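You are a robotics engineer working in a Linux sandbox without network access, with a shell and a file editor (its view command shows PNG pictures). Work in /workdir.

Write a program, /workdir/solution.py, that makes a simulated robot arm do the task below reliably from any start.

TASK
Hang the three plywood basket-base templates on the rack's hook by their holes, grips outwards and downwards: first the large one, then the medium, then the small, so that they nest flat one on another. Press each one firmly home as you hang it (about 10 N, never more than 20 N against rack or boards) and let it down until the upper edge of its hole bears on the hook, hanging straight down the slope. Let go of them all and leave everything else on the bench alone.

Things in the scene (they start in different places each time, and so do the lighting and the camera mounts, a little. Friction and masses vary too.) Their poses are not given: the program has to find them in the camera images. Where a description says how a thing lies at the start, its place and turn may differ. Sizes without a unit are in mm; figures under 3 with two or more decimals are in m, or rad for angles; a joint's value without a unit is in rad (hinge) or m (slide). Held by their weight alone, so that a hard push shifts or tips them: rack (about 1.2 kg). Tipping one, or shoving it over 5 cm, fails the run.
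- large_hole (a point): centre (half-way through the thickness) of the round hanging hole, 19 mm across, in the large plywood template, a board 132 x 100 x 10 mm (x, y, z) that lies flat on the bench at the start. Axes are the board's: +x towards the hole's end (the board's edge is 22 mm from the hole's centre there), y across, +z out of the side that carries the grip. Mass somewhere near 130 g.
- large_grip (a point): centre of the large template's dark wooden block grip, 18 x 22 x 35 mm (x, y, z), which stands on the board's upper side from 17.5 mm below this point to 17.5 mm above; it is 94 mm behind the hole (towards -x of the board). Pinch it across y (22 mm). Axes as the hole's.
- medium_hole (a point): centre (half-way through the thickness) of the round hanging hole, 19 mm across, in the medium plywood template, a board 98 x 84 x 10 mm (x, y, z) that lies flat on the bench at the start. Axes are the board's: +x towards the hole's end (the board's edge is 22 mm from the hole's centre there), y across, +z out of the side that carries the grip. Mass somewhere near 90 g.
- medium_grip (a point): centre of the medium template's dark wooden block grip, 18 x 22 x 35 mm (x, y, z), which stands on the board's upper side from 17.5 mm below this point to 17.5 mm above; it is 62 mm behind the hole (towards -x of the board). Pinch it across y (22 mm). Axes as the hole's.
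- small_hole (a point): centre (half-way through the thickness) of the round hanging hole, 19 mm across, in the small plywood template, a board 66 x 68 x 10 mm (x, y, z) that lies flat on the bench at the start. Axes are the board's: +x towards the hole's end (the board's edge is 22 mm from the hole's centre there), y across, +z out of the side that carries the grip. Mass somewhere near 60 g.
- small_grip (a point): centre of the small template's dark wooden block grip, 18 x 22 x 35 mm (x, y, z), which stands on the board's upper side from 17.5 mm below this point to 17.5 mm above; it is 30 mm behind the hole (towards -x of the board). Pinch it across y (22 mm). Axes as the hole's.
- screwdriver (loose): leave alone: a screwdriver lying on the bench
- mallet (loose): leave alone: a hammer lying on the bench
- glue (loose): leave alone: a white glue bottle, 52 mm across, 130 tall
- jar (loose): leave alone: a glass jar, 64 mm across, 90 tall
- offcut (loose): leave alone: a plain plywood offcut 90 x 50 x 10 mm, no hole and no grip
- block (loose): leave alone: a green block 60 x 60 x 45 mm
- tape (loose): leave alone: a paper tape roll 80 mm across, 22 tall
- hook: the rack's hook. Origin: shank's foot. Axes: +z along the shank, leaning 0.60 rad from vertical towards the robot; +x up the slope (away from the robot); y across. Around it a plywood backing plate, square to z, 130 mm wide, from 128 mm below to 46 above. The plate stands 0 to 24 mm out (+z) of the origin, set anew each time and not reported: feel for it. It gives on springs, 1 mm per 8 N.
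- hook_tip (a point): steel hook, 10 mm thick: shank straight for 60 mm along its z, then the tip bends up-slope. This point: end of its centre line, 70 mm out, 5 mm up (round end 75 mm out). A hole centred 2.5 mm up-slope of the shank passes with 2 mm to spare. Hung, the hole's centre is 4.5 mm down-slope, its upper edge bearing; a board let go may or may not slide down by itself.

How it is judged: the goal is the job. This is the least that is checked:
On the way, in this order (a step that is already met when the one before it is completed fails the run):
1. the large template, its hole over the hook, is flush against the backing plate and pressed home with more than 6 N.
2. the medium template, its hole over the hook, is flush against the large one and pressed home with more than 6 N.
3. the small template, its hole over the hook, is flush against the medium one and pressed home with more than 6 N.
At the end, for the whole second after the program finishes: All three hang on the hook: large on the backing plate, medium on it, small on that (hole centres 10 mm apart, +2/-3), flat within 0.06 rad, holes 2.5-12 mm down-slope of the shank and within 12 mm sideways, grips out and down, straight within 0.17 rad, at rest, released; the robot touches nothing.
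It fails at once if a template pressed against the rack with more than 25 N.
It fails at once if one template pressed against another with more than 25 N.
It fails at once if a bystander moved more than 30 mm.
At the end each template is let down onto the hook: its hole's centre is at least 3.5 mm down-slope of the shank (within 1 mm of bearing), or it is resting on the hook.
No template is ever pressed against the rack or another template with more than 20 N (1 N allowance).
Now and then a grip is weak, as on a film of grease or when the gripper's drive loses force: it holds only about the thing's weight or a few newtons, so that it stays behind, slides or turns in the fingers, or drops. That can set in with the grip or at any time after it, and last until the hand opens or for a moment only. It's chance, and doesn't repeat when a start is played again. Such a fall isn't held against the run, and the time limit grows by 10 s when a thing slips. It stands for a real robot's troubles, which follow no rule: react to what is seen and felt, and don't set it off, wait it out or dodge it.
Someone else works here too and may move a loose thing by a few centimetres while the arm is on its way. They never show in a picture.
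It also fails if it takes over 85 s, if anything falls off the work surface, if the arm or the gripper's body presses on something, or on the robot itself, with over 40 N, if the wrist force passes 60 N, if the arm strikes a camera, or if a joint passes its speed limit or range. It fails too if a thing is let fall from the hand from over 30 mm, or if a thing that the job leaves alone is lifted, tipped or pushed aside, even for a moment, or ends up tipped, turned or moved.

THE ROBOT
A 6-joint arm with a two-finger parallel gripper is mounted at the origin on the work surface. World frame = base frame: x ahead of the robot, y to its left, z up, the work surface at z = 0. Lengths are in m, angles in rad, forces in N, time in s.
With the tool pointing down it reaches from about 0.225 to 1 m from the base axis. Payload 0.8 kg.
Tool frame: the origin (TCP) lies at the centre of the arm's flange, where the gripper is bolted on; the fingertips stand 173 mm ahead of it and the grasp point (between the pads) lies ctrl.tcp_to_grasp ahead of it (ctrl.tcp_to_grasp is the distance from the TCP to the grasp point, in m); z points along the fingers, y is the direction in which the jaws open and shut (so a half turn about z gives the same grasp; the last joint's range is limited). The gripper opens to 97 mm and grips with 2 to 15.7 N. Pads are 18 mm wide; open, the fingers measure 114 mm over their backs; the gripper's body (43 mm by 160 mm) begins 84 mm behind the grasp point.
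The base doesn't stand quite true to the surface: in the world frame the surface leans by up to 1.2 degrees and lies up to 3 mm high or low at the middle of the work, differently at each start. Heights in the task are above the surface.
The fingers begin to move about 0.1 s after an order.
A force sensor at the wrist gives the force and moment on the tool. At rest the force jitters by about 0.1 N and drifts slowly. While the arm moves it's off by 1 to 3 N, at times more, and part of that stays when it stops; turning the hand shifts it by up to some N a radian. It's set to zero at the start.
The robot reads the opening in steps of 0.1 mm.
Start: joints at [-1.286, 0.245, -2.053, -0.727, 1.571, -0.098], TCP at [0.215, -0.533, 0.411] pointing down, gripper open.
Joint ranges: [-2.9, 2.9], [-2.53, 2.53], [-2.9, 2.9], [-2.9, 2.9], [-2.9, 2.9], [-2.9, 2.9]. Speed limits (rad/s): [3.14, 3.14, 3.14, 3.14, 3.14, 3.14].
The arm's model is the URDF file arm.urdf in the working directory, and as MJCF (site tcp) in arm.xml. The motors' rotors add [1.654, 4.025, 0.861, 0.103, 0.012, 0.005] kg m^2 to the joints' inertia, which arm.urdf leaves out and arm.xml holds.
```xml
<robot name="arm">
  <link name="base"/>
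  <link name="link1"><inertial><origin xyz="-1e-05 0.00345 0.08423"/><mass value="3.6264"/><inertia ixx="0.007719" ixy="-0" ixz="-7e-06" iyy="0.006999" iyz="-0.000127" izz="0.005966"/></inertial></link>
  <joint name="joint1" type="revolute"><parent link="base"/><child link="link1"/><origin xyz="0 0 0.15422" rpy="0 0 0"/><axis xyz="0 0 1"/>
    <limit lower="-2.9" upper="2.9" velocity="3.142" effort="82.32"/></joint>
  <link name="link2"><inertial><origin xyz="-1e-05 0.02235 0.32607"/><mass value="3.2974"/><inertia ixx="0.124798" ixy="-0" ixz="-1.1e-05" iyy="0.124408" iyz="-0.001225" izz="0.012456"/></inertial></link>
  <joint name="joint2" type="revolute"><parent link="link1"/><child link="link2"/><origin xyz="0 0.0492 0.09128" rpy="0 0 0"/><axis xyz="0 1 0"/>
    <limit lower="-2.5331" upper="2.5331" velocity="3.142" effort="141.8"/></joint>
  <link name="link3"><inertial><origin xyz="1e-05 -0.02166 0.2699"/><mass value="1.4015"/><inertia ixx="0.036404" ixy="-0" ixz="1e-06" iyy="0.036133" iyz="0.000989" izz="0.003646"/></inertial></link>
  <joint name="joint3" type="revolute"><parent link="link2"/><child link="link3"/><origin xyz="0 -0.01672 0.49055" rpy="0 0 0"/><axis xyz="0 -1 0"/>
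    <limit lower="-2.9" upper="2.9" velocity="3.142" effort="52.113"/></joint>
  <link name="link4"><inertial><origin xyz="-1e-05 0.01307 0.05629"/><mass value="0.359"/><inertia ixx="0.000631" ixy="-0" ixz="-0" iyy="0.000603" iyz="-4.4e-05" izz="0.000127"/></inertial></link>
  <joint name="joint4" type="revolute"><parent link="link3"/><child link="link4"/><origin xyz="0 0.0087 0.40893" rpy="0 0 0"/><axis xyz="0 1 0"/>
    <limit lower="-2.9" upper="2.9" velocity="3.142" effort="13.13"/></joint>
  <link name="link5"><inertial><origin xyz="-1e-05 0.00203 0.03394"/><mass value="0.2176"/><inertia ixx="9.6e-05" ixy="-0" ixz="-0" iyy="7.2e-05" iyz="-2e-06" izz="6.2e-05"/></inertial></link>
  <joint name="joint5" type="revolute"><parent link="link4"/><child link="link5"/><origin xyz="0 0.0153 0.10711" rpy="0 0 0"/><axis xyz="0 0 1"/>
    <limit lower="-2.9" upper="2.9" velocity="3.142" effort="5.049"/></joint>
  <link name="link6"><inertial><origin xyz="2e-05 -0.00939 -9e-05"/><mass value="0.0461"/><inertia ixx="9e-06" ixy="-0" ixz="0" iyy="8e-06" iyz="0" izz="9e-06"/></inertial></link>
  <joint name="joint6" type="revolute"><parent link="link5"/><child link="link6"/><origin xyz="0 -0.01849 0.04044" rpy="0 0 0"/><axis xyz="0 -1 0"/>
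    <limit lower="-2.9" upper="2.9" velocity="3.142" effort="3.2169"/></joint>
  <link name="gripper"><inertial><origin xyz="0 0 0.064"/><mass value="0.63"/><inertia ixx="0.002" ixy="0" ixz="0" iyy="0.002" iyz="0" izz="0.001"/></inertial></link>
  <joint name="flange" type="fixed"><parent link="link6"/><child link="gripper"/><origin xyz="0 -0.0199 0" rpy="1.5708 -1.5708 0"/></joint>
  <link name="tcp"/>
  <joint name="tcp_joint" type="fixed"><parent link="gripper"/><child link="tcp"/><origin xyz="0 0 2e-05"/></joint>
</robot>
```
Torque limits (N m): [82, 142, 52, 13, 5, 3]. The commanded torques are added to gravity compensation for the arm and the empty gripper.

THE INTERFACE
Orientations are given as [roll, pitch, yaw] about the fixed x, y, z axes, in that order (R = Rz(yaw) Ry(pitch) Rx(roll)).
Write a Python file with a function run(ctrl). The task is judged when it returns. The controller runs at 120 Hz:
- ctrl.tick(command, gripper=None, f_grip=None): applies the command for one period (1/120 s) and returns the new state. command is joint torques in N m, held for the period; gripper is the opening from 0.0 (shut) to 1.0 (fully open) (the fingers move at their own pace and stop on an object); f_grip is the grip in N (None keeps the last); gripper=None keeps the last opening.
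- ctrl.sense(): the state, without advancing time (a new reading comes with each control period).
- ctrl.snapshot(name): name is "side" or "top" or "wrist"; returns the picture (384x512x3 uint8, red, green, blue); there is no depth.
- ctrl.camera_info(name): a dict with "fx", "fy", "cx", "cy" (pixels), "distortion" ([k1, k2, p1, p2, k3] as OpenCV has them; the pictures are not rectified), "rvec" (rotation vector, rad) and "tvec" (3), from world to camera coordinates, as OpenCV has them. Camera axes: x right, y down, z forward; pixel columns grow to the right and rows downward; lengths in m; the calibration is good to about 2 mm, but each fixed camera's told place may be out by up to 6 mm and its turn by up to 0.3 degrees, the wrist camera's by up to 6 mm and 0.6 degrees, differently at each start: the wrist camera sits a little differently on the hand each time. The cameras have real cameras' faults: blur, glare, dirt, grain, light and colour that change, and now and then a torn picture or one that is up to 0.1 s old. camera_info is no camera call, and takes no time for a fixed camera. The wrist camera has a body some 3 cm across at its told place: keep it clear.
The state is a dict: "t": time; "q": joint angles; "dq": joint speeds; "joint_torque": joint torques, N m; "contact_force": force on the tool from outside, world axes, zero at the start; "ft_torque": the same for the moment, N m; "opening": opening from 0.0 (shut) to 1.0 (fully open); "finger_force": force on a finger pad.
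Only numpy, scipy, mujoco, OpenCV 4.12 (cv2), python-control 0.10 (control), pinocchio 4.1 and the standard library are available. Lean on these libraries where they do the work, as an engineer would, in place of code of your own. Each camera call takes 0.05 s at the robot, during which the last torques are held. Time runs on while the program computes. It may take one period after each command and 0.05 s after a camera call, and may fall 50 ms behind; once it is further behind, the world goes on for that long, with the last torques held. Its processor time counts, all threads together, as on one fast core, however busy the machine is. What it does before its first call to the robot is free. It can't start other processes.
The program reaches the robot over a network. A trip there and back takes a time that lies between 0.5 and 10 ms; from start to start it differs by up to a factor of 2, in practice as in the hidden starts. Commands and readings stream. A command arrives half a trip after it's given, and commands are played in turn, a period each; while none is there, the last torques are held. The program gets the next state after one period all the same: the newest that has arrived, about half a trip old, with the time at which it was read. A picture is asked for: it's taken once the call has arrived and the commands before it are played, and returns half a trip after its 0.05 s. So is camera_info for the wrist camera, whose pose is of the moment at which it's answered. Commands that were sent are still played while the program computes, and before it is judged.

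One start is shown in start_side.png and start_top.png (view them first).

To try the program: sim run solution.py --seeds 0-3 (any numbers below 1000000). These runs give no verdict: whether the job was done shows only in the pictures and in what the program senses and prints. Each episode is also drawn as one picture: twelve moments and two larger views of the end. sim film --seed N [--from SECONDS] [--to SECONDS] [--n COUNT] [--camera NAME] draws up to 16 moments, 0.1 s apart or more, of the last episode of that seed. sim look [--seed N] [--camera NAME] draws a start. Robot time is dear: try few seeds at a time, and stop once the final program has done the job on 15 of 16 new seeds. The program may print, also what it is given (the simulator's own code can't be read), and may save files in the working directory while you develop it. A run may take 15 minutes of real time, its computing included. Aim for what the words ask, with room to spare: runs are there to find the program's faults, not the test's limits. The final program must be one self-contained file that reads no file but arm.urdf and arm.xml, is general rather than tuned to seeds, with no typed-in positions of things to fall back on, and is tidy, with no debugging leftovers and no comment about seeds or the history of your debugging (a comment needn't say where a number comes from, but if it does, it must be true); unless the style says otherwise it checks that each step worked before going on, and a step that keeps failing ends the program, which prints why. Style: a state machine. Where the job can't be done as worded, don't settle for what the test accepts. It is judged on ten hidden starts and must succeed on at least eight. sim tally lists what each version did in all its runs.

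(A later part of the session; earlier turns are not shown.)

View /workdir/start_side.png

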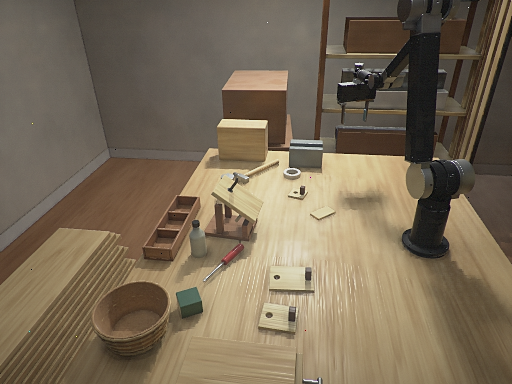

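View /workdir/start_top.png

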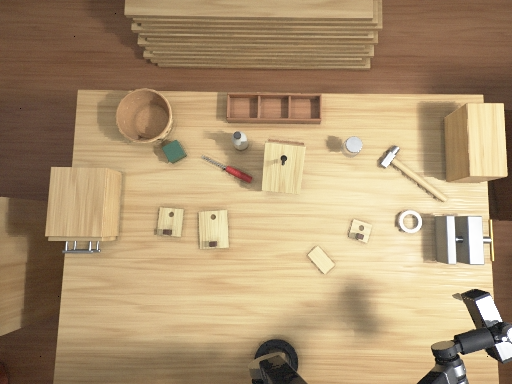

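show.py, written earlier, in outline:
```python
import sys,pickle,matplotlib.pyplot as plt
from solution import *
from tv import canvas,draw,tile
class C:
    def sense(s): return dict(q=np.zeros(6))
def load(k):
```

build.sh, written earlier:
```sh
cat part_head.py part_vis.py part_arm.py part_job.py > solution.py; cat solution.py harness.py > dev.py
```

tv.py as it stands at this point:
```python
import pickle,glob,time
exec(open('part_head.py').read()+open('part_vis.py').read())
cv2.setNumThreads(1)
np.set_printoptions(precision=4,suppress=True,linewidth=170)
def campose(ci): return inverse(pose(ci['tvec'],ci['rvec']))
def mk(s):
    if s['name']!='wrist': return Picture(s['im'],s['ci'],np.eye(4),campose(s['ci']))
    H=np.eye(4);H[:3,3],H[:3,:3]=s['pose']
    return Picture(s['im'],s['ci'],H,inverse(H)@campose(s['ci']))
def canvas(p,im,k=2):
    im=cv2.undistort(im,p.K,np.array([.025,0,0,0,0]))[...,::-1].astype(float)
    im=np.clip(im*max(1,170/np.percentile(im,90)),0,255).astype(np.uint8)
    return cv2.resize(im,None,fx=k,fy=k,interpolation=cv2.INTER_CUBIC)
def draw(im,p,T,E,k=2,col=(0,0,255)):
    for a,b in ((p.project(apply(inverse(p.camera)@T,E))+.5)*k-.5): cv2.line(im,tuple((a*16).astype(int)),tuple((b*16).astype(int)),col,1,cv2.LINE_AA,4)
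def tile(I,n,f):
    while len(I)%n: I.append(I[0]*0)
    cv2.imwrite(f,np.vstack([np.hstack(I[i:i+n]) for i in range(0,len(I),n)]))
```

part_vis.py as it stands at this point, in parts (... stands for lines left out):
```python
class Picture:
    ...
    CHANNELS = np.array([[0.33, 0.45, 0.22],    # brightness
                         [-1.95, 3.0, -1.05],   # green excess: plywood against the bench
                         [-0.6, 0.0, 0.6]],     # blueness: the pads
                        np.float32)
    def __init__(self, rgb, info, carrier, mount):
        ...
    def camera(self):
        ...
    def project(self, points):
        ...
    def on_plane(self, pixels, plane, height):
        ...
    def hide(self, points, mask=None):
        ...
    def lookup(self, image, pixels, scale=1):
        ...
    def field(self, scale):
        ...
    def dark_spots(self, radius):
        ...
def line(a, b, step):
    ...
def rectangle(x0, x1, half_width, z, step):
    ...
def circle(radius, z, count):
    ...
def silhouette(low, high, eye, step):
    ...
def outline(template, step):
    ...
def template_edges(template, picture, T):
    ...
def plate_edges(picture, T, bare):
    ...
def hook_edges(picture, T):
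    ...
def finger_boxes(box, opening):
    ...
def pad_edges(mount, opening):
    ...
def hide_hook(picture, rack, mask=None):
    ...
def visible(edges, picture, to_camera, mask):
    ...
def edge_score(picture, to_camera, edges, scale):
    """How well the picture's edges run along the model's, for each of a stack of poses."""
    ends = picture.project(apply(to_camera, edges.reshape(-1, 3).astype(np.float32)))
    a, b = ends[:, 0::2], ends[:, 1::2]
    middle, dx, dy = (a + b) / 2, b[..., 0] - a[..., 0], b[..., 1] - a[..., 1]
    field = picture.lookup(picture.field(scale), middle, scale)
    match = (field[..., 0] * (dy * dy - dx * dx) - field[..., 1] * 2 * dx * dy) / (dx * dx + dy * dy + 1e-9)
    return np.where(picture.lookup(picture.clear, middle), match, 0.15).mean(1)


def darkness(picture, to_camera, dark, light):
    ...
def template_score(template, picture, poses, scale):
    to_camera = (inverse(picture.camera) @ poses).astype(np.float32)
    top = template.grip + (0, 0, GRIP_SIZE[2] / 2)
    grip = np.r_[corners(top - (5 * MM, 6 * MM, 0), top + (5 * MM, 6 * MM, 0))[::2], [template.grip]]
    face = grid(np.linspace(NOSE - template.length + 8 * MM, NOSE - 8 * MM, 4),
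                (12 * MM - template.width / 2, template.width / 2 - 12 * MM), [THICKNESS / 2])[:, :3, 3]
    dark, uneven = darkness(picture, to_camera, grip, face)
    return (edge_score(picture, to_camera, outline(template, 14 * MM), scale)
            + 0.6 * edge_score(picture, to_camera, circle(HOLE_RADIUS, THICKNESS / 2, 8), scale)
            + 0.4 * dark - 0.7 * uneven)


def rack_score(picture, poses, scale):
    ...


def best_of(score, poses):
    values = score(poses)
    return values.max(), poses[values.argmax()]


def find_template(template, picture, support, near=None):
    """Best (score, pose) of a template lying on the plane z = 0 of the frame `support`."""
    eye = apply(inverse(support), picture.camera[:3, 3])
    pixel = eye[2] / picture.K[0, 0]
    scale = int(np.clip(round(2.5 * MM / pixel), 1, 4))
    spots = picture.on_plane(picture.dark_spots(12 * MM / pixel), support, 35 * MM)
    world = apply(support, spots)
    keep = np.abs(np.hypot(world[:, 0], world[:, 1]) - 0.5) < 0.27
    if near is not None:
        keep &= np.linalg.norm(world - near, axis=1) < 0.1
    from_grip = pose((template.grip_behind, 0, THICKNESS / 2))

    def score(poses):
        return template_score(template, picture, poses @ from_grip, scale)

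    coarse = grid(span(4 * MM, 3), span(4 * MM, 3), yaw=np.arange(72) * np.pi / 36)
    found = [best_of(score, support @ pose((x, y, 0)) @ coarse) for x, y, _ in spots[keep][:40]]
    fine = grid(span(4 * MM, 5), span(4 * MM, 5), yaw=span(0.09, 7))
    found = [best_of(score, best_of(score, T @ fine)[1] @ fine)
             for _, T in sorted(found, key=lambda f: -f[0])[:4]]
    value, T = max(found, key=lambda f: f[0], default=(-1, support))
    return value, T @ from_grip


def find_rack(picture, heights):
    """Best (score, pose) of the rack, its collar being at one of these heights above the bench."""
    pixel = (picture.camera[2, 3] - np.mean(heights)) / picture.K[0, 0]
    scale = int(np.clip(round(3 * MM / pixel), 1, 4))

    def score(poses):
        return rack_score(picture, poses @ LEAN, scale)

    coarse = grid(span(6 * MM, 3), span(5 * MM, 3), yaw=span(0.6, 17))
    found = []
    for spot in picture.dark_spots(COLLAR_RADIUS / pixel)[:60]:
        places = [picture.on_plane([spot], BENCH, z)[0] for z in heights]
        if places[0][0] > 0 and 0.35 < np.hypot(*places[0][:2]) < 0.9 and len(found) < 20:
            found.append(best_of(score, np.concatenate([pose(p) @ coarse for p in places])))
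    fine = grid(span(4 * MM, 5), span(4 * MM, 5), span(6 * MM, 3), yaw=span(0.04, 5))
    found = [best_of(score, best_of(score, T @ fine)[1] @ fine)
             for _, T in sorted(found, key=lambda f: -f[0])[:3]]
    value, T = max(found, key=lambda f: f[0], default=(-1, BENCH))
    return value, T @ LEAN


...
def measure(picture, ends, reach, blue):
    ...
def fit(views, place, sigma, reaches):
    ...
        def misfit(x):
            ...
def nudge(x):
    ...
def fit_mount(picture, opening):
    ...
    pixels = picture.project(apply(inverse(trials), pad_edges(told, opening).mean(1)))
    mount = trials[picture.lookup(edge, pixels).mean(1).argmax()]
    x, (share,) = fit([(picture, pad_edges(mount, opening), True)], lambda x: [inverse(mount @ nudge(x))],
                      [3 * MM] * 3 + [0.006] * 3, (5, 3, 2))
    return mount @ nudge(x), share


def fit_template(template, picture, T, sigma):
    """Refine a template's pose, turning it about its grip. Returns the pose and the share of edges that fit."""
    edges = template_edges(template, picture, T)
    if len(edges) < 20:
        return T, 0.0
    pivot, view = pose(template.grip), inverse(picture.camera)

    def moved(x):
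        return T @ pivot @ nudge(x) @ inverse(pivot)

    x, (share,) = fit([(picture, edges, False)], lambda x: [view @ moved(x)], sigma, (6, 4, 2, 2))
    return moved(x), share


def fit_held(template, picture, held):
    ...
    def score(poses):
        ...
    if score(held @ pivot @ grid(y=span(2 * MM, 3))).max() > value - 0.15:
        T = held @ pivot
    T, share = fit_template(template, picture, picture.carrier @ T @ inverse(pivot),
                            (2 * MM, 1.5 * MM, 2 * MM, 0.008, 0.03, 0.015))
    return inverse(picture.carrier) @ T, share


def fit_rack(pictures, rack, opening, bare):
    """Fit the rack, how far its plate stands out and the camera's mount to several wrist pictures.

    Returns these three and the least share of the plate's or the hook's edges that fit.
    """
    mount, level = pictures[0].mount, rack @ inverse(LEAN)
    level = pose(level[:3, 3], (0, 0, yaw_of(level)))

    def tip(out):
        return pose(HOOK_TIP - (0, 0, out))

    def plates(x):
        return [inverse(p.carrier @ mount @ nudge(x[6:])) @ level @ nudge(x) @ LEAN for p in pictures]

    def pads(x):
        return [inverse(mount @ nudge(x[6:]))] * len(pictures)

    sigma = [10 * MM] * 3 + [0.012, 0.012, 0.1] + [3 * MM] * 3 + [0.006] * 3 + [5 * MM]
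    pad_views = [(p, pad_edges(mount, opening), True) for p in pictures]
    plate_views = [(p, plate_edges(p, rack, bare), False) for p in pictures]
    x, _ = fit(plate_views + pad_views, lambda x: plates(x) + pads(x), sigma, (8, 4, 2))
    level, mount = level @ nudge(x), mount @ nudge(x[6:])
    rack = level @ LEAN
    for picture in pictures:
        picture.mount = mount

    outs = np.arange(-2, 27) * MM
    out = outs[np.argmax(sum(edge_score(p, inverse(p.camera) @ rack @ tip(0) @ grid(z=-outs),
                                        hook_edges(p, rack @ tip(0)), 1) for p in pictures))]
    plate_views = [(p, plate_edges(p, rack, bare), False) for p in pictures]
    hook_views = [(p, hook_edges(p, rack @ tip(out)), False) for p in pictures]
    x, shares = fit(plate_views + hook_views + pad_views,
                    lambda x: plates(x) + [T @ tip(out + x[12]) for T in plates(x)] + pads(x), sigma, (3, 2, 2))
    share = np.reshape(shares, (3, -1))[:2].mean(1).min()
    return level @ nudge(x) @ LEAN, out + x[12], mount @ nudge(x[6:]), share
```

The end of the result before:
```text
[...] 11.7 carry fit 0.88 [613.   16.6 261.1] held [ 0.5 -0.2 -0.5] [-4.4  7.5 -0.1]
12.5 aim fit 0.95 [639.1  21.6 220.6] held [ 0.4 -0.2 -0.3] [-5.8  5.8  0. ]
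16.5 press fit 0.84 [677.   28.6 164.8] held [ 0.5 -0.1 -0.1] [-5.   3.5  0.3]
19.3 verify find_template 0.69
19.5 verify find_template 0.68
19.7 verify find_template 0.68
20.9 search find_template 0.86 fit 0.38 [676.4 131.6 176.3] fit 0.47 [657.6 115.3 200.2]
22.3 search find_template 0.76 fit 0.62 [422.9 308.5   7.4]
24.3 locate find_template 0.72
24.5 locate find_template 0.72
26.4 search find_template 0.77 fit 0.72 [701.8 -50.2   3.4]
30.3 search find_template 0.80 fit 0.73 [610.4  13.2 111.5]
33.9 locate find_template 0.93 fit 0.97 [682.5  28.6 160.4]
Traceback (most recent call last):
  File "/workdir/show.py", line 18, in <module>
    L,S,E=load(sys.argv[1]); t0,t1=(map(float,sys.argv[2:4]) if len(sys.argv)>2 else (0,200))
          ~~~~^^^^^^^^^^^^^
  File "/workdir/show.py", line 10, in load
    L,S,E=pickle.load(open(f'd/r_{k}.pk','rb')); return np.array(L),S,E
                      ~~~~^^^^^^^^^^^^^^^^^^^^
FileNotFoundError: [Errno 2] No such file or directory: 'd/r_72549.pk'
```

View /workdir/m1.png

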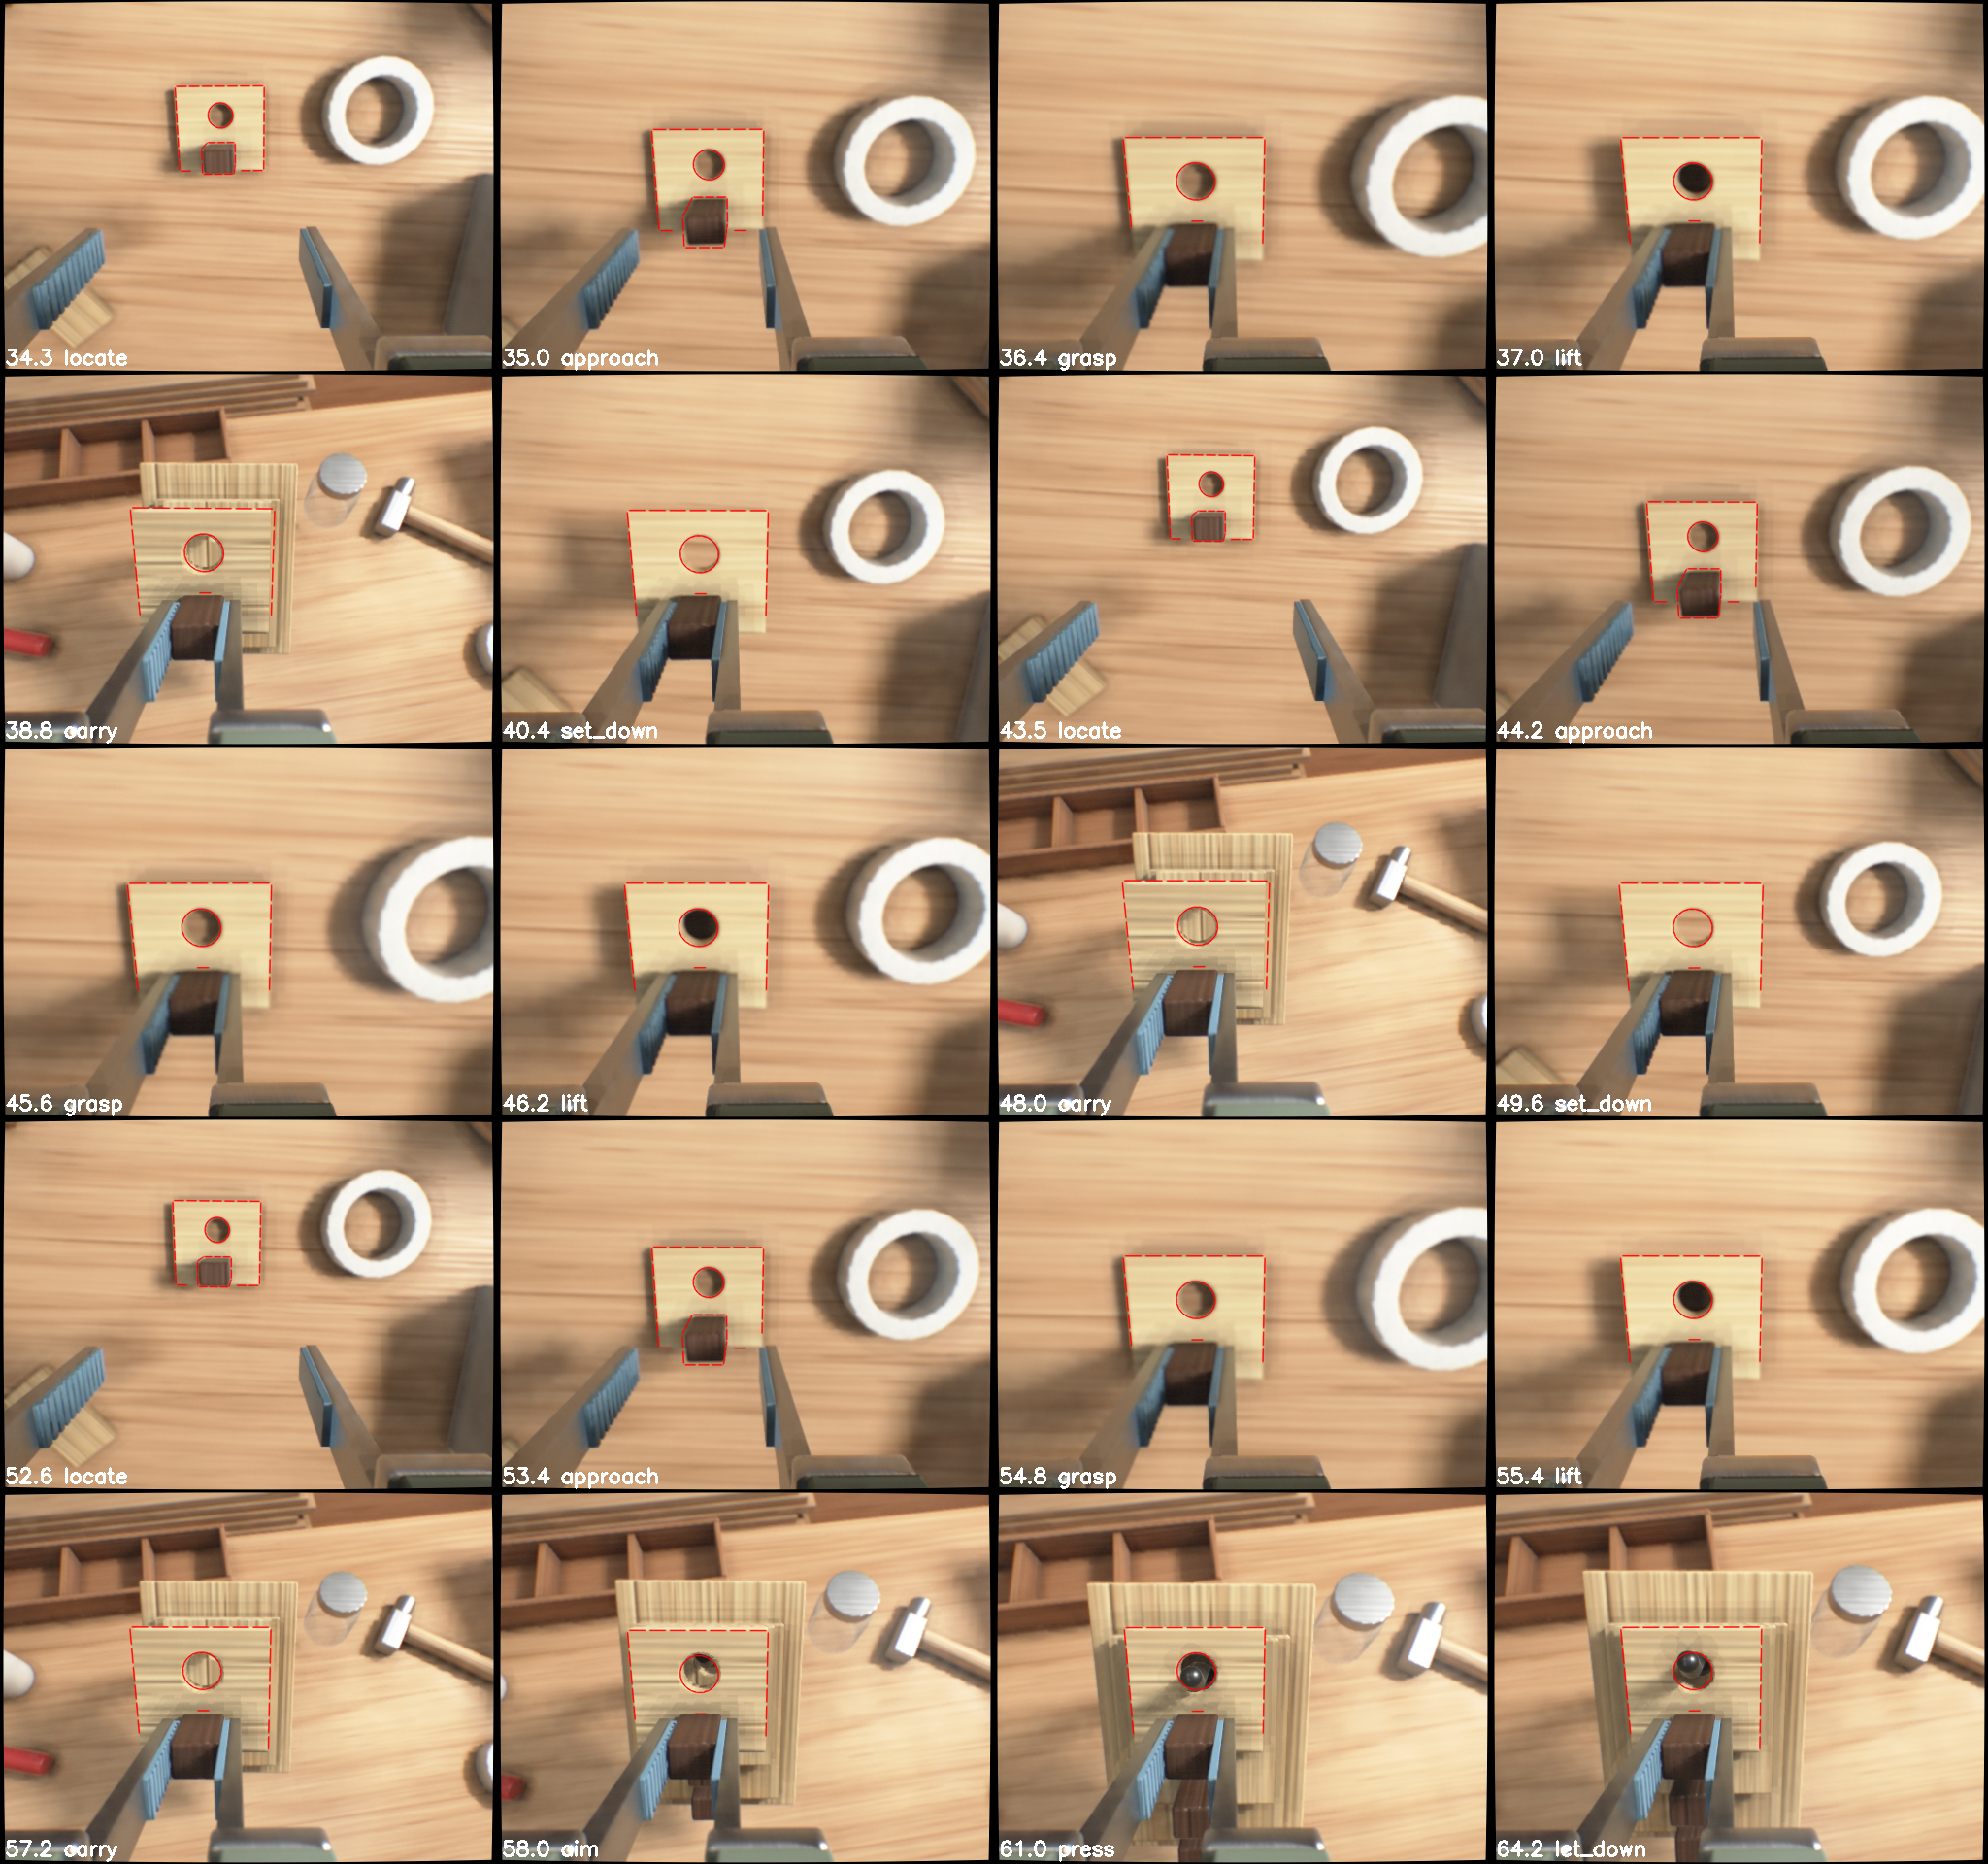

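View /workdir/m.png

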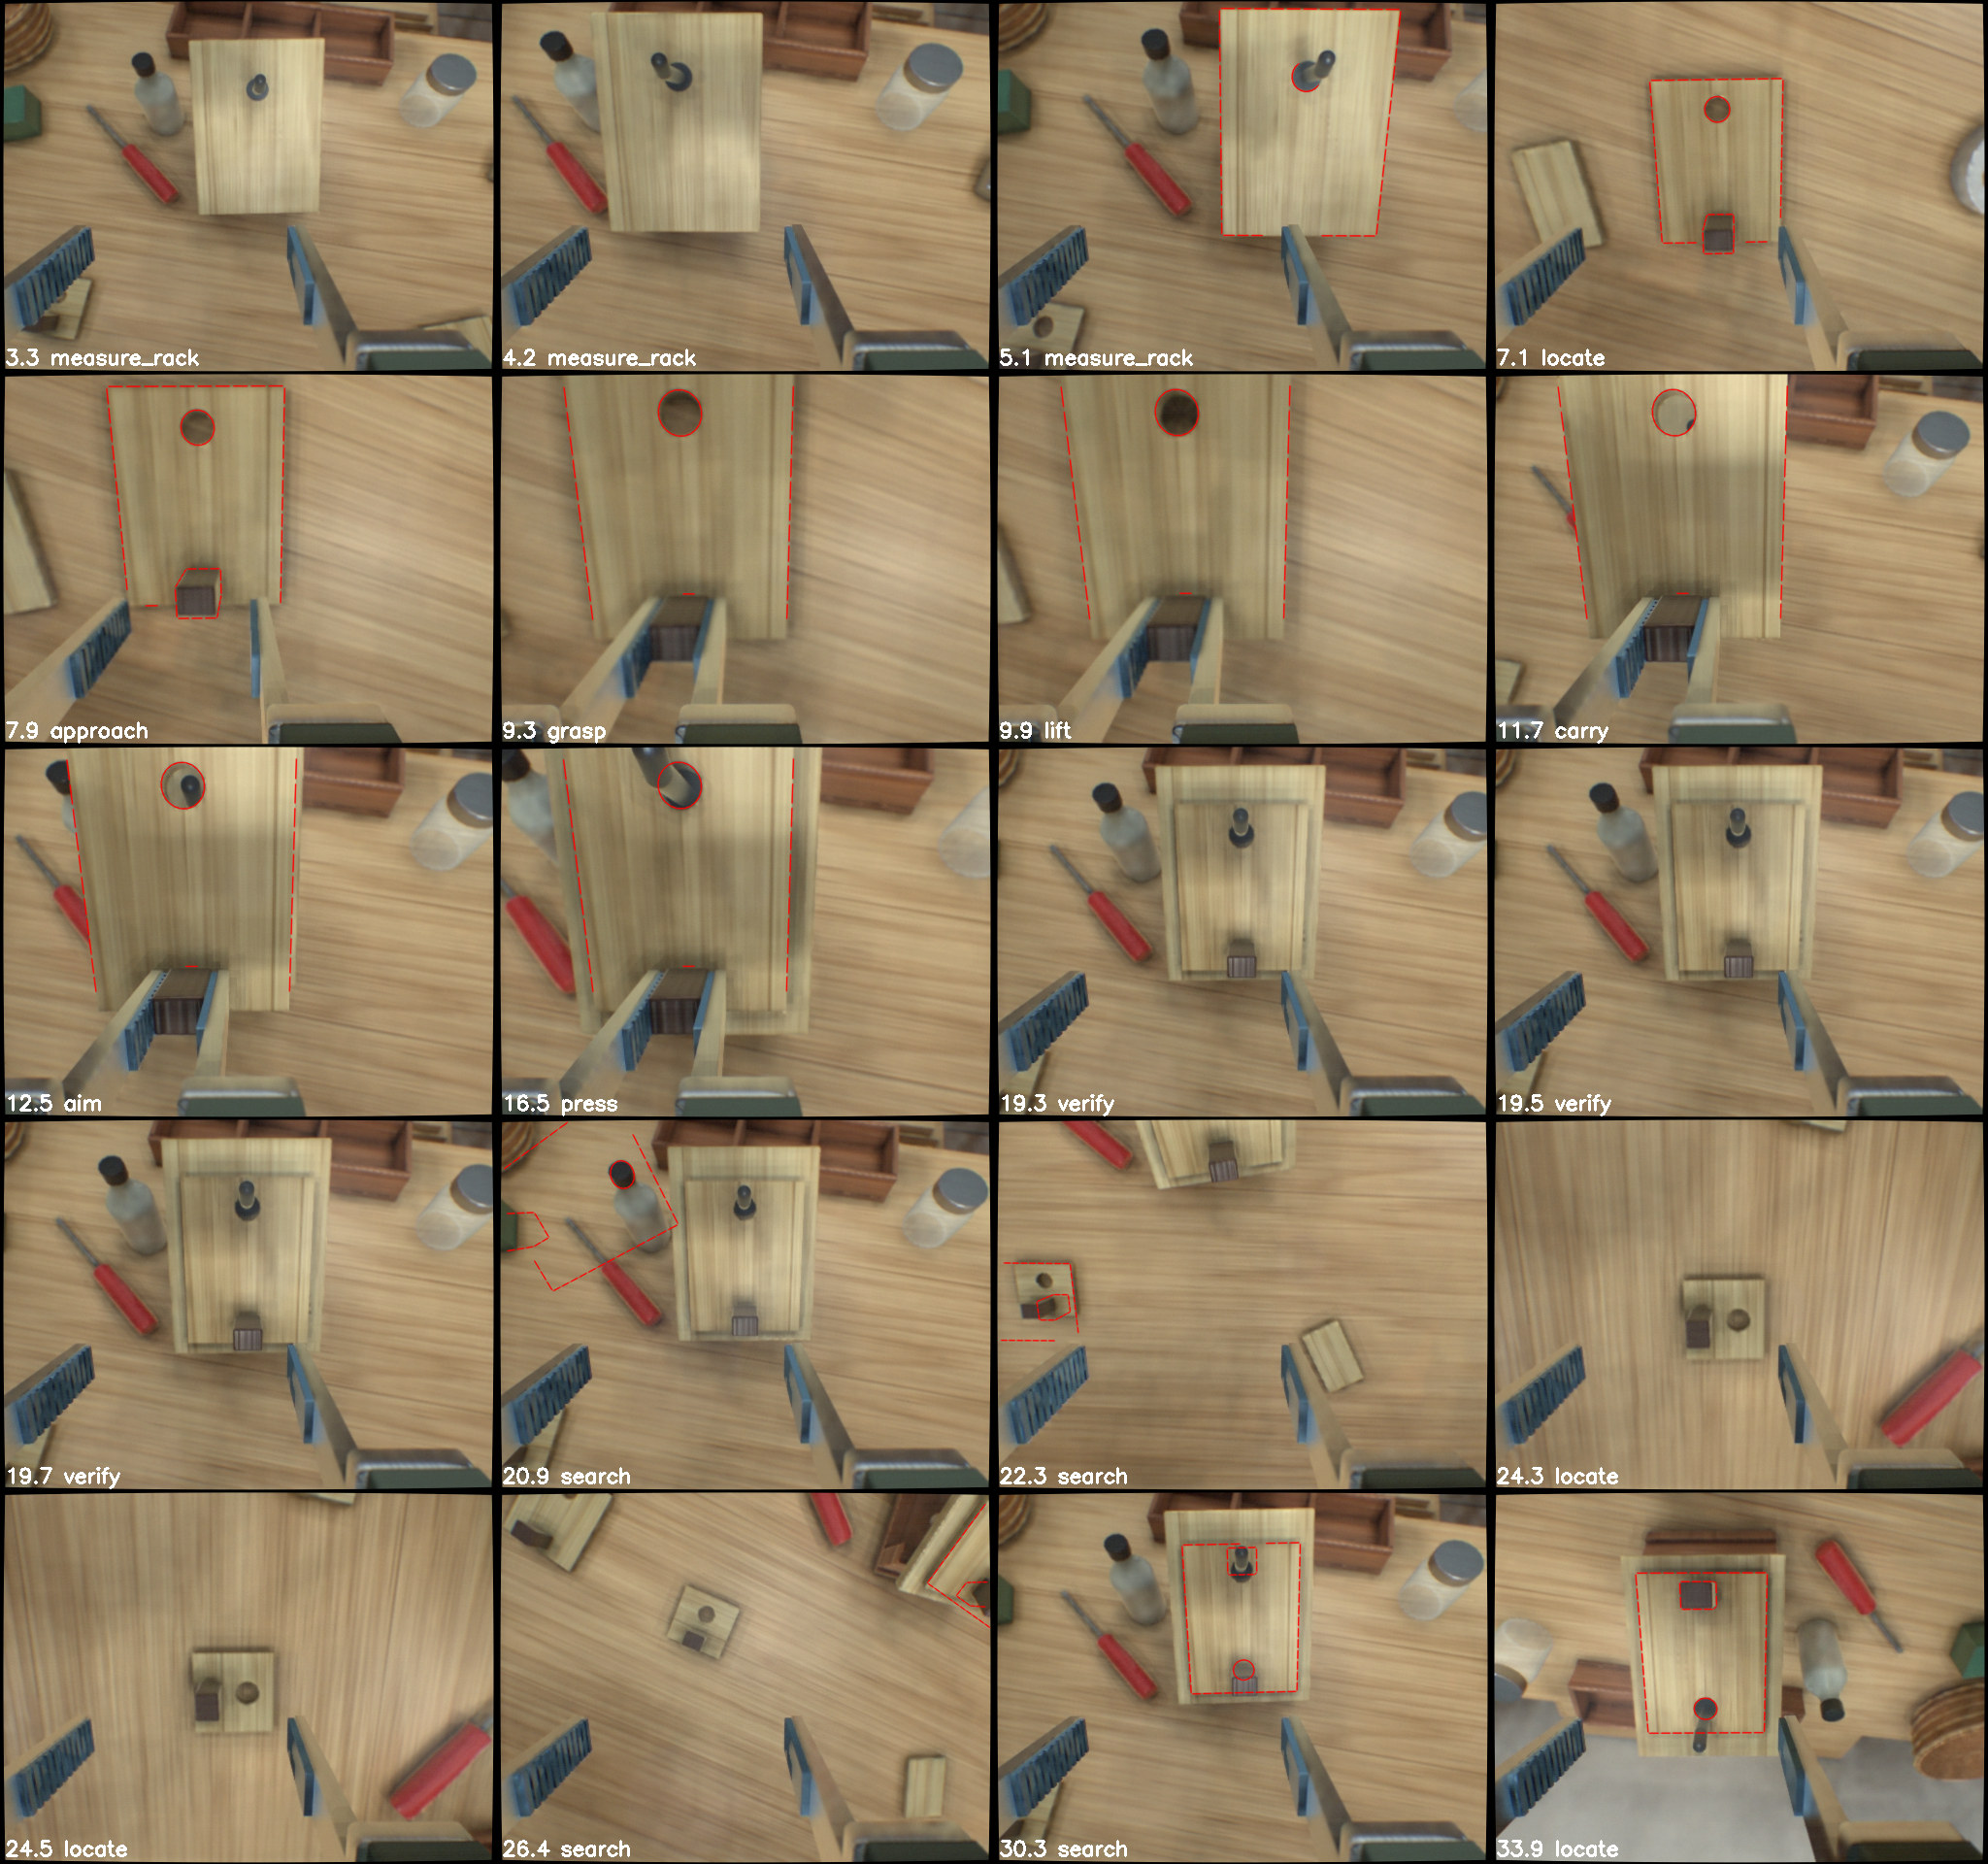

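```bash
cd /workdir; python - <<'E'
s=open('part_vis.py').read()
# score: add grip's top edges
s=s.replace('''    return (edge_score(picture, to_camera, outline(template, 14 * MM), scale)
            + 0.6 * edge_score(picture, to_camera, circle(HOLE_RADIUS, THICKNESS / 2, 8), scale)
            + 0.4 * dark - 0.7 * uneven)''','''    cap = rectangle(top[0] - GRIP_SIZE[0] / 2, top[0] + GRIP_SIZE[0] / 2, GRIP_SIZE[1] / 2, top[2], 10 * MM)
    return (edge_score(picture, to_camera, outline(template, 14 * MM), scale)
            + 0.5 * edge_score(picture, to_camera, circle(HOLE_RADIUS, THICKNESS / 2, 8), scale)
            + 0.3 * edge_score(picture, to_camera, cap, scale) + 0.3 * dark - 0.7 * uneven)''')
s=s.replace("match, 0.15)","match, 0.1)")
old=s[s.index("def find_template"):s.index("def find_rack")]
s=s.replace(old,'''def find_template(template, picture, support, expected=None):
    """Best (score, pose) of a template lying on the plane z = 0 of the frame `support`."""
    pixel = apply(inverse(support), picture.camera[:3, 3])[2] / picture.K[0, 0]
    scale = int(np.clip(round(2.2 * MM / pixel), 1, 4))
    from_grip = pose((template.grip_behind, 0, THICKNESS / 2))

    def score(poses):
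        return template_score(template, picture, poses @ from_grip, scale)

    spots = picture.on_plane(picture.dark_spots(12 * MM / pixel), support, 35 * MM)
    world = apply(support, spots)
    keep = np.abs(np.hypot(world[:, 0], world[:, 1]) - 0.5) < 0.27
    found = []
    if expected is not None:
        keep &= np.linalg.norm(world - apply(expected, template.grip), axis=1) < 0.08
        nearby = grid(span(9 * MM, 7), span(9 * MM, 7), span(6 * MM, 3), yaw=span(0.12, 5))
        found.append(best_of(score, expected @ inverse(from_grip) @ nearby))
    coarse = grid(span(4 * MM, 3), span(4 * MM, 3), yaw=np.arange(72) * np.pi / 36)
    found += [best_of(score, support @ pose((x, y, 0)) @ coarse) for x, y, _ in spots[keep][:50]]
    fine = grid(span(3 * MM, 5), span(3 * MM, 5), span(4 * MM, 3), yaw=span(0.06, 5))
    found = [best_of(score, best_of(score, T @ fine)[1] @ fine)
             for _, T in sorted(found, key=lambda f: -f[0])[:4]]
    value, T = max(found, key=lambda f: f[0], default=(-1, support))
    return value, T @ from_grip


''')
old=s[s.index("def fit_template"):s.index("def fit_rack")]
s=s.replace(old,'''def fit_template(template, picture, T, sigma, reaches=(4, 2, 2)):
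    """Refine a template's pose, turning it about its grip. Returns the pose and the share of edges that fit."""
    edges = template_edges(template, picture, T)
    if len(edges) < 20:
        return T, 0.0
    pivot, view = pose(template.grip), inverse(picture.camera)

    def moved(x):
        return T @ pivot @ nudge(x) @ inverse(pivot)

    x, (share,) = fit([(picture, edges, False)], lambda x: [view @ moved(x)], sigma, reaches)
    return moved(x), share


def fit_held(template, picture, held):
    """The template's pose in the hand and its score. Between the pads it can only slide or pivot.

    A new pose has to explain the picture clearly better than `held`, the last one.
    """
    pivot, last = pose(template.grip), picture.carrier @ held

    def score(poses, scale=3):
        return template_score(template, picture, poses @ inverse(pivot), scale)

    def settle(T, freedom, reaches):
        sigma = freedom * np.array([2 * MM, 0.1 * MM, 2 * MM, 0.001, 0.03, 0.001])
        T = fit_template(template, picture, T, sigma, reaches)[0]
        return T, score((T @ pivot)[None], 1)[0]

    level = last @ pivot @ pose(turn=(0, -turn_of(template.grasp @ held)[1], 0))
    T = best_of(score, level @ grid(span(15 * MM, 11), z=np.arange(-24, 13, 4) * MM,
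                                    pitch=np.arange(-0.3, 1.4, 0.06)))[1]
    T = best_of(score, T @ grid(span(3 * MM, 5), z=span(3 * MM, 5), pitch=span(0.08, 9)))[1]
    moved, same = settle(T @ inverse(pivot), 1, (4, 2, 2)), settle(last, 0.15, (2, 2))
    T, value = moved if moved[1] > same[1] + 0.15 else same
    return inverse(picture.carrier) @ T, value


def refit_rack(picture, rack, out):
    """Follow a small shift of the rack along the bench."""
    level, view, tip = rack @ inverse(LEAN), inverse(picture.camera), pose(HOOK_TIP - (0, 0, out))

    def moved(x):
        return level @ pose((*x[:2], 0), (0, 0, x[2])) @ LEAN

    views = [(picture, plate_edges(picture, rack, bare=False), False), (picture, hook_edges(picture, rack @ tip), False)]
    x, shares = fit(views, lambda x: [view @ moved(x), view @ moved(x) @ tip], (3 * MM, 3 * MM, 0.02), (6, 3, 2))
    return moved(x), shares[0]


''')
open('part_vis.py','w').write(s)
E
sh build.sh; cat > t4.py <<'E'
from show import *
import glob,time
np.set_printoptions(precision=2,suppress=True,linewidth=200)
from tv import mk
for f in sorted(glob.glob('d/[ct]_*')):
    L,S=pickle.load(open(f,'rb')); s=S[0]; p=Picture(s['im'],s['ci'],np.eye(4),Job.told_pose(s['ci'])); t=time.time()
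    R=[find_template(tp,p,BENCH) for tp in TEMPLATES]; o=f'{f} {time.time()-t:.2f} top {np.array([r[0] for r in R])}'
    tr,fa=[],[]
    for s in S[4:]:
        H=np.eye(4);H[:3,3],H[:3,:3]=s['pose']; q=pic(dict(rgb=s['im'],info=s['ci'],carrier=H,mount=inverse(H)@Job.told_pose(s['ci']),state='',op=.097))
        for tp,r in zip(TEMPLATES,R):
            v,T=find_template(tp,q,BENCH); (tr if np.linalg.norm((T-r[1])[:2,3])<.04 and abs(yaw_of(T)-yaw_of(r[1]))<.4 else fa).append(v)
    print(o,np.sort(tr),np.sort(fa)[-3:])
E
cat > t5.py <<'E'
from show import *
for k in sys.argv[1:]:
    L,S,E=load(k); held=None
    for s in S[2:]:
        p=pic(s); tp=TEMPLATES[s['k']]; o=''
        if s['state']=='grasp':
            held=inverse(p.carrier)@fit_template(tp,p,p.carrier@inverse(tp.grasp),(2*MM,1.5*MM,2*MM,.008,.015,.015),(6,4,2,2))[0]
        if s['state'] in('grasp','lift','carry','aim','press','let_down','set_down','thread'):
            held,v=fit_held(tp,p,held); e=tp.grasp@held; o=f'{v:.2f} {e[:3,3]*1e3} {turn_of(e)*1e3}'
            o+='  displaced: '+' '.join('%.2f'%template_score(tp,p,(p.carrier@held@pose(d))[None],1)[0] for d in [(.003,0,0),(0,0,-.003),(-.002,0,-.002)])
        if s['state']=='verify':
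            out=[e for e in E if e[0]<s['t']][-1][5]; rack,sh=refit_rack(p,s['rack'],out); hide_hook(p,rack); seat=rack@pose((0,0,.005+.01*s['k']))
            v,T=find_template(tp,p,rack@pose((0,0,.01*s['k'])),seat@pose((HUNG_OFFSET,0,0))); T,q=fit_template(tp,p,T,Job.LYING); e=inverse(seat)@T
            o=f'rack {(rack-s["rack"])[:3,3]*1e3} {sh:.2f} score {v:.2f} {q:.2f} {e[:3,3]*1e3} {turn_of(e)*1e3}'
        if s['state'] in('search',):
            o=' '.join('%.2f'%find_template(tp,p,su)[0] for su in (BENCH,s['rack']))
        if o: print(k,f"{s['t']:.1f} {s['state']} {o}")
E
export OMP_NUM_THREADS=1; python t4.py; python t5.py 85997 3072 48547
```

```text
d/c_3072.pk 0.55 top [1.23 1.4  1.05] [1.23 1.41 1.55] [0.63 0.71 0.79]
d/c_48547.pk 0.59 top [1.12 1.34 1.27] [0.79 1.14 1.25 1.4 ] [0.67 0.68 0.69]
d/c_58621.pk 0.58 top [1.41 1.45 1.18] [0.79 0.86 1.23 1.37 1.46] [0.69 0.79 0.82]
d/c_7050.pk 0.60 top [1.45 1.47 1.33] [1.23 1.43 1.62] [0.66 0.71 0.77]
d/c_72549.pk 0.61 top [1.27 1.23 1.09] [0.68 1.45 1.52] [0.8  0.8  0.81]
d/c_84199.pk 0.60 top [1.01 0.95 0.91] [0.95 0.99 1.18 1.21] [0.59 0.65 0.66]
d/c_86072.pk 0.60 top [1.55 1.56 1.49] [1.3  1.55 1.56 1.58] [0.66 0.77 0.82]
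d/c_9730.pk 0.59 top [1.4  1.29 1.21] [0.98 1.2  1.29 1.41 1.43] [0.65 0.65 0.67]
d/t_16399.pk 0.60 top [1.15 1.15 0.83] [] []
d/t_32663.pk 0.62 top [1.2  1.51 1.24] [] []
d/t_3634.pk 0.64 top [1.24 1.36 1.05] [] []
d/t_45376.pk 0.59 top [1.38 1.36 1.19] [] []
d/t_5422.pk 0.59 top [1.46 1.54 1.33] [] []
d/t_58607.pk 0.59 top [0.74 1.43 1.2 ] [] []
d/t_62191.pk 0.60 top [1.58 1.51 1.52] [] []
d/t_6569.pk 0.62 top [1.12 1.12 0.96] [] []
d/t_71938.pk 0.60 top [1.27 1.46 1.12] [] []
d/t_79905.pk 0.62 top [1.18 1.38 1.2 ] [] []
d/t_94902.pk 0.62 top [1.52 1.57 1.15] [] []
d/t_9922.pk 0.63 top [0.92 1.16 0.8 ] [] []
85997 8.7 grasp 1.10 [-0.1  0.2 -0.4] [0.3 2.9 1.4]  displaced: 0.82 1.08 0.98
85997 9.3 lift 1.05 [ 0.3  0.2 -0.6] [0.3 3.1 1.4]  displaced: 0.73 1.00 1.02
85997 11.9 carry 0.90 [ 0.4  0.2 -1. ] [0.3 5.  1.4]  displaced: 0.68 0.79 0.84
85997 12.7 aim 0.92 [ 0.5  0.2 -1.2] [0.3 5.4 1.4]  displaced: 0.64 0.77 0.81
85997 16.3 press 1.03 [ 0.4  0.2 -1.2] [0.3 5.8 1.5]  displaced: 0.80 0.87 0.87
85997 19.1 verify rack [ 0.9 -0.2  0. ] 0.89 score 1.12 0.87 [-4.3  0.7  1.9] [3.9 2.9 2.4]
85997 22.9 grasp 1.29 [ 0.2  0.2 -0.2] [2.  2.7 0.4]  displaced: 0.92 1.31 0.94
85997 23.5 lift 1.25 [ 0.1  0.2 -0.4] [2.  4.1 0.4]  displaced: 0.92 1.25 0.93
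85997 25.4 carry 0.74 [ 0.2  0.2 -0.5] [2.  4.2 0.4]  displaced: 0.51 0.77 0.60
85997 26.2 aim 0.87 [ 0.2  0.2 -0.6] [2.  4.8 0.4]  displaced: 0.66 0.89 0.57
85997 29.5 press 1.23 [ 0.2  0.2 -0.7] [2.  5.6 0.4]  displaced: 0.81 1.12 0.85
85997 32.4 verify rack [ 1.4 -0.3  0. ] 0.89 score 1.15 0.84 [-4.5  0.3  1.2] [-1.3 -6.  -0.3]
85997 36.4 grasp 1.40 [ 0.2  0.5 -0.2] [ 2.5 -3.1 -3. ]  displaced: 0.90 1.33 1.05
85997 37.0 lift 1.41 [ 0.1  0.5 -0.3] [ 2.5 -2.4 -3. ]  displaced: 0.99 1.34 1.09
85997 38.8 carry 0.78 [ 0.6  0.5 -0.5] [ 2.5 -2.6 -3. ]  displaced: 0.66 0.80 0.81
85997 40.4 set_down 1.29 [ 0.1  0.5 -0.7] [ 2.5 -0.2 -3. ]  displaced: 0.98 1.24 0.96
85997 45.6 grasp 1.40 [0.4 0.3 2.3] [ 2.4 -7.7 -1.8]  displaced: 0.90 1.32 1.07
85997 46.2 lift 1.39 [0.5 0.3 2.3] [ 2.4 -8.  -1.8]  displaced: 0.97 1.33 1.07
85997 48.0 carry 0.78 [0.1 0.3 2.1] [ 2.4 -6.2 -1.8]  displaced: 0.60 0.62 0.63
85997 49.6 set_down 1.31 [0.3 0.3 2. ] [ 2.4 -6.  -1.8]  displaced: 0.95 1.24 0.91
85997 54.8 grasp 1.41 [0.1 0.4 0.1] [ 2.6 -3.6 -3. ]  displaced: 0.89 1.34 1.08
85997 55.4 lift 1.41 [ 0.1  0.4 -0.1] [ 2.6 -3.1 -3. ]  displaced: 1.00 1.35 1.08
85997 57.2 carry 0.78 [ 0.5  0.4 -0.2] [ 2.6 -3.3 -3. ]  displaced: 0.59 0.74 0.78
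85997 58.0 aim 0.82 [ 0.5  0.4 -0.4] [ 2.6 -2.6 -3. ]  displaced: 0.68 0.76 0.88
85997 61.0 press 1.00 [ 0.6  0.4 -0.5] [ 2.6 -2.2 -3. ]  displaced: 0.53 0.89 1.09
85997 64.2 let_down 0.86 [ 0.6  0.4 -0.7] [ 2.6 -1.8 -3. ]  displaced: 0.79 0.77 1.00
85997 65.9 verify rack [ 1.7 -0.4  0. ] 0.89 score 1.11 0.84 [-4.   0.5  0.7] [5.  0.6 9. ]
3072 9.3 grasp 1.06 [ 0.3 -0.2 -0.4] [-0.9 10.4  0.7]  displaced: 0.70 0.91 0.74
3072 9.9 lift 0.99 [ 0.5 -0.2 -0.5] [-0.9 10.5  0.7]  displaced: 0.68 0.86 0.73
3072 11.7 carry 0.85 [ 0.5 -0.2 -0.6] [-0.9 10.8  0.7]  displaced: 0.70 0.70 0.66
3072 12.5 aim 0.90 [ 0.5 -0.2 -0.6] [-0.9 10.1  0.7]  displaced: 0.67 0.70 0.64
3072 16.5 press 0.89 [ 0.5 -0.2 -0.5] [-0.9  9.4  0.8]  displaced: 0.67 0.74 0.67
3072 19.3 verify rack [ 0.7  0.2 -0. ] 0.94 score 0.95 0.81 [-4.7 -0.7  0.4] [-3.2  3.  -6.3]
3072 19.5 verify rack [ 0.7  0.2 -0. ] 0.98 score 0.94 0.79 [-4.8 -0.7  0. ] [-2.8  2.5 -7. ]
3072 19.7 verify rack [ 0.7  0.2 -0. ] 0.94 score 0.94 0.82 [-4.6 -0.7  0.4] [-3.8  2.8 -6.5]
3072 20.9 search 0.59 0.91
3072 22.3 search 0.68 0.60
3072 26.4 search 0.67 0.55
3072 30.3 search 0.47 0.74
48547 8.7 grasp 0.98 [ 0.9  0.2 -0.4] [ 0.8 -5.3  2.7]  displaced: 0.75 0.95 0.86
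48547 9.3 lift 0.97 [ 1.   0.2 -0.6] [ 0.8 -5.3  2.7]  displaced: 0.61 0.87 0.89
48547 12.5 carry 0.85 [ 1.   0.2 -0.8] [ 0.8 -5.   2.7]  displaced: 0.66 0.71 0.79
48547 13.3 aim 0.84 [ 1.   0.2 -0.7] [ 0.8 -5.9  2.7]  displaced: 0.54 0.70 0.71
48547 16.9 press 1.03 [ 1.   0.2 -0.7] [ 0.8 -6.6  2.7]  displaced: 0.74 0.84 0.77
48547 20.0 verify rack [0.3 0.  0. ] 0.80 score 1.04 0.78 [-4.4  0.2  2.1] [1.7 4.4 3.2]
48547 24.0 grasp 1.22 [ 0.3  0.2 -0. ] [ 2.2 -9.  -2.7]  displaced: 0.84 1.23 0.82
48547 24.6 lift 1.24 [ 0.1  0.2 -0.3] [ 2.2 -7.4 -2.7]  displaced: 0.98 1.22 0.91
48547 26.2 carry 0.79 [ 0.3  0.2 -0.5] [ 2.2 -6.8 -2.7]  displaced: 0.61 0.77 0.64
48547 27.0 aim 0.96 [ 0.4  0.2 -0.7] [ 2.2 -6.1 -2.7]  displaced: 0.72 0.86 0.71
48547 30.5 press 1.20 [ 0.4  0.2 -0.9] [ 2.2 -5.2 -2.7]  displaced: 0.87 1.07 0.80
48547 33.4 verify rack [ 0.6 -0.   0. ] 0.76 score 1.19 0.90 [-4.3 -0.4  1.1] [ 1.   6.7 -2.7]
48547 37.5 grasp 1.29 [0.5 0.2 2. ] [ 2.9 -5.7 -2.5]  displaced: 0.83 1.26 0.95
48547 38.1 lift 1.15 [0.5 0.2 2. ] [ 2.9 -6.  -2.5]  displaced: 0.85 1.12 0.88
48547 40.0 carry 0.85 [0.4 0.2 2. ] [ 2.9 -5.5 -2.5]  displaced: 0.57 0.72 0.65
48547 40.9 aim 1.05 [0.4 0.2 2. ] [ 2.9 -5.5 -2.5]  displaced: 0.64 0.97 0.67
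48547 43.8 press 1.13 [0.4 0.2 2. ] [ 2.9 -5.4 -2.5]  displaced: 0.71 1.00 0.91
48547 46.8 verify rack [ 0.8 -0.1  0. ] 0.82 score 1.12 0.76 [-4.2  0.2  1.8] [ 0.9 -0.4  3.8]
```

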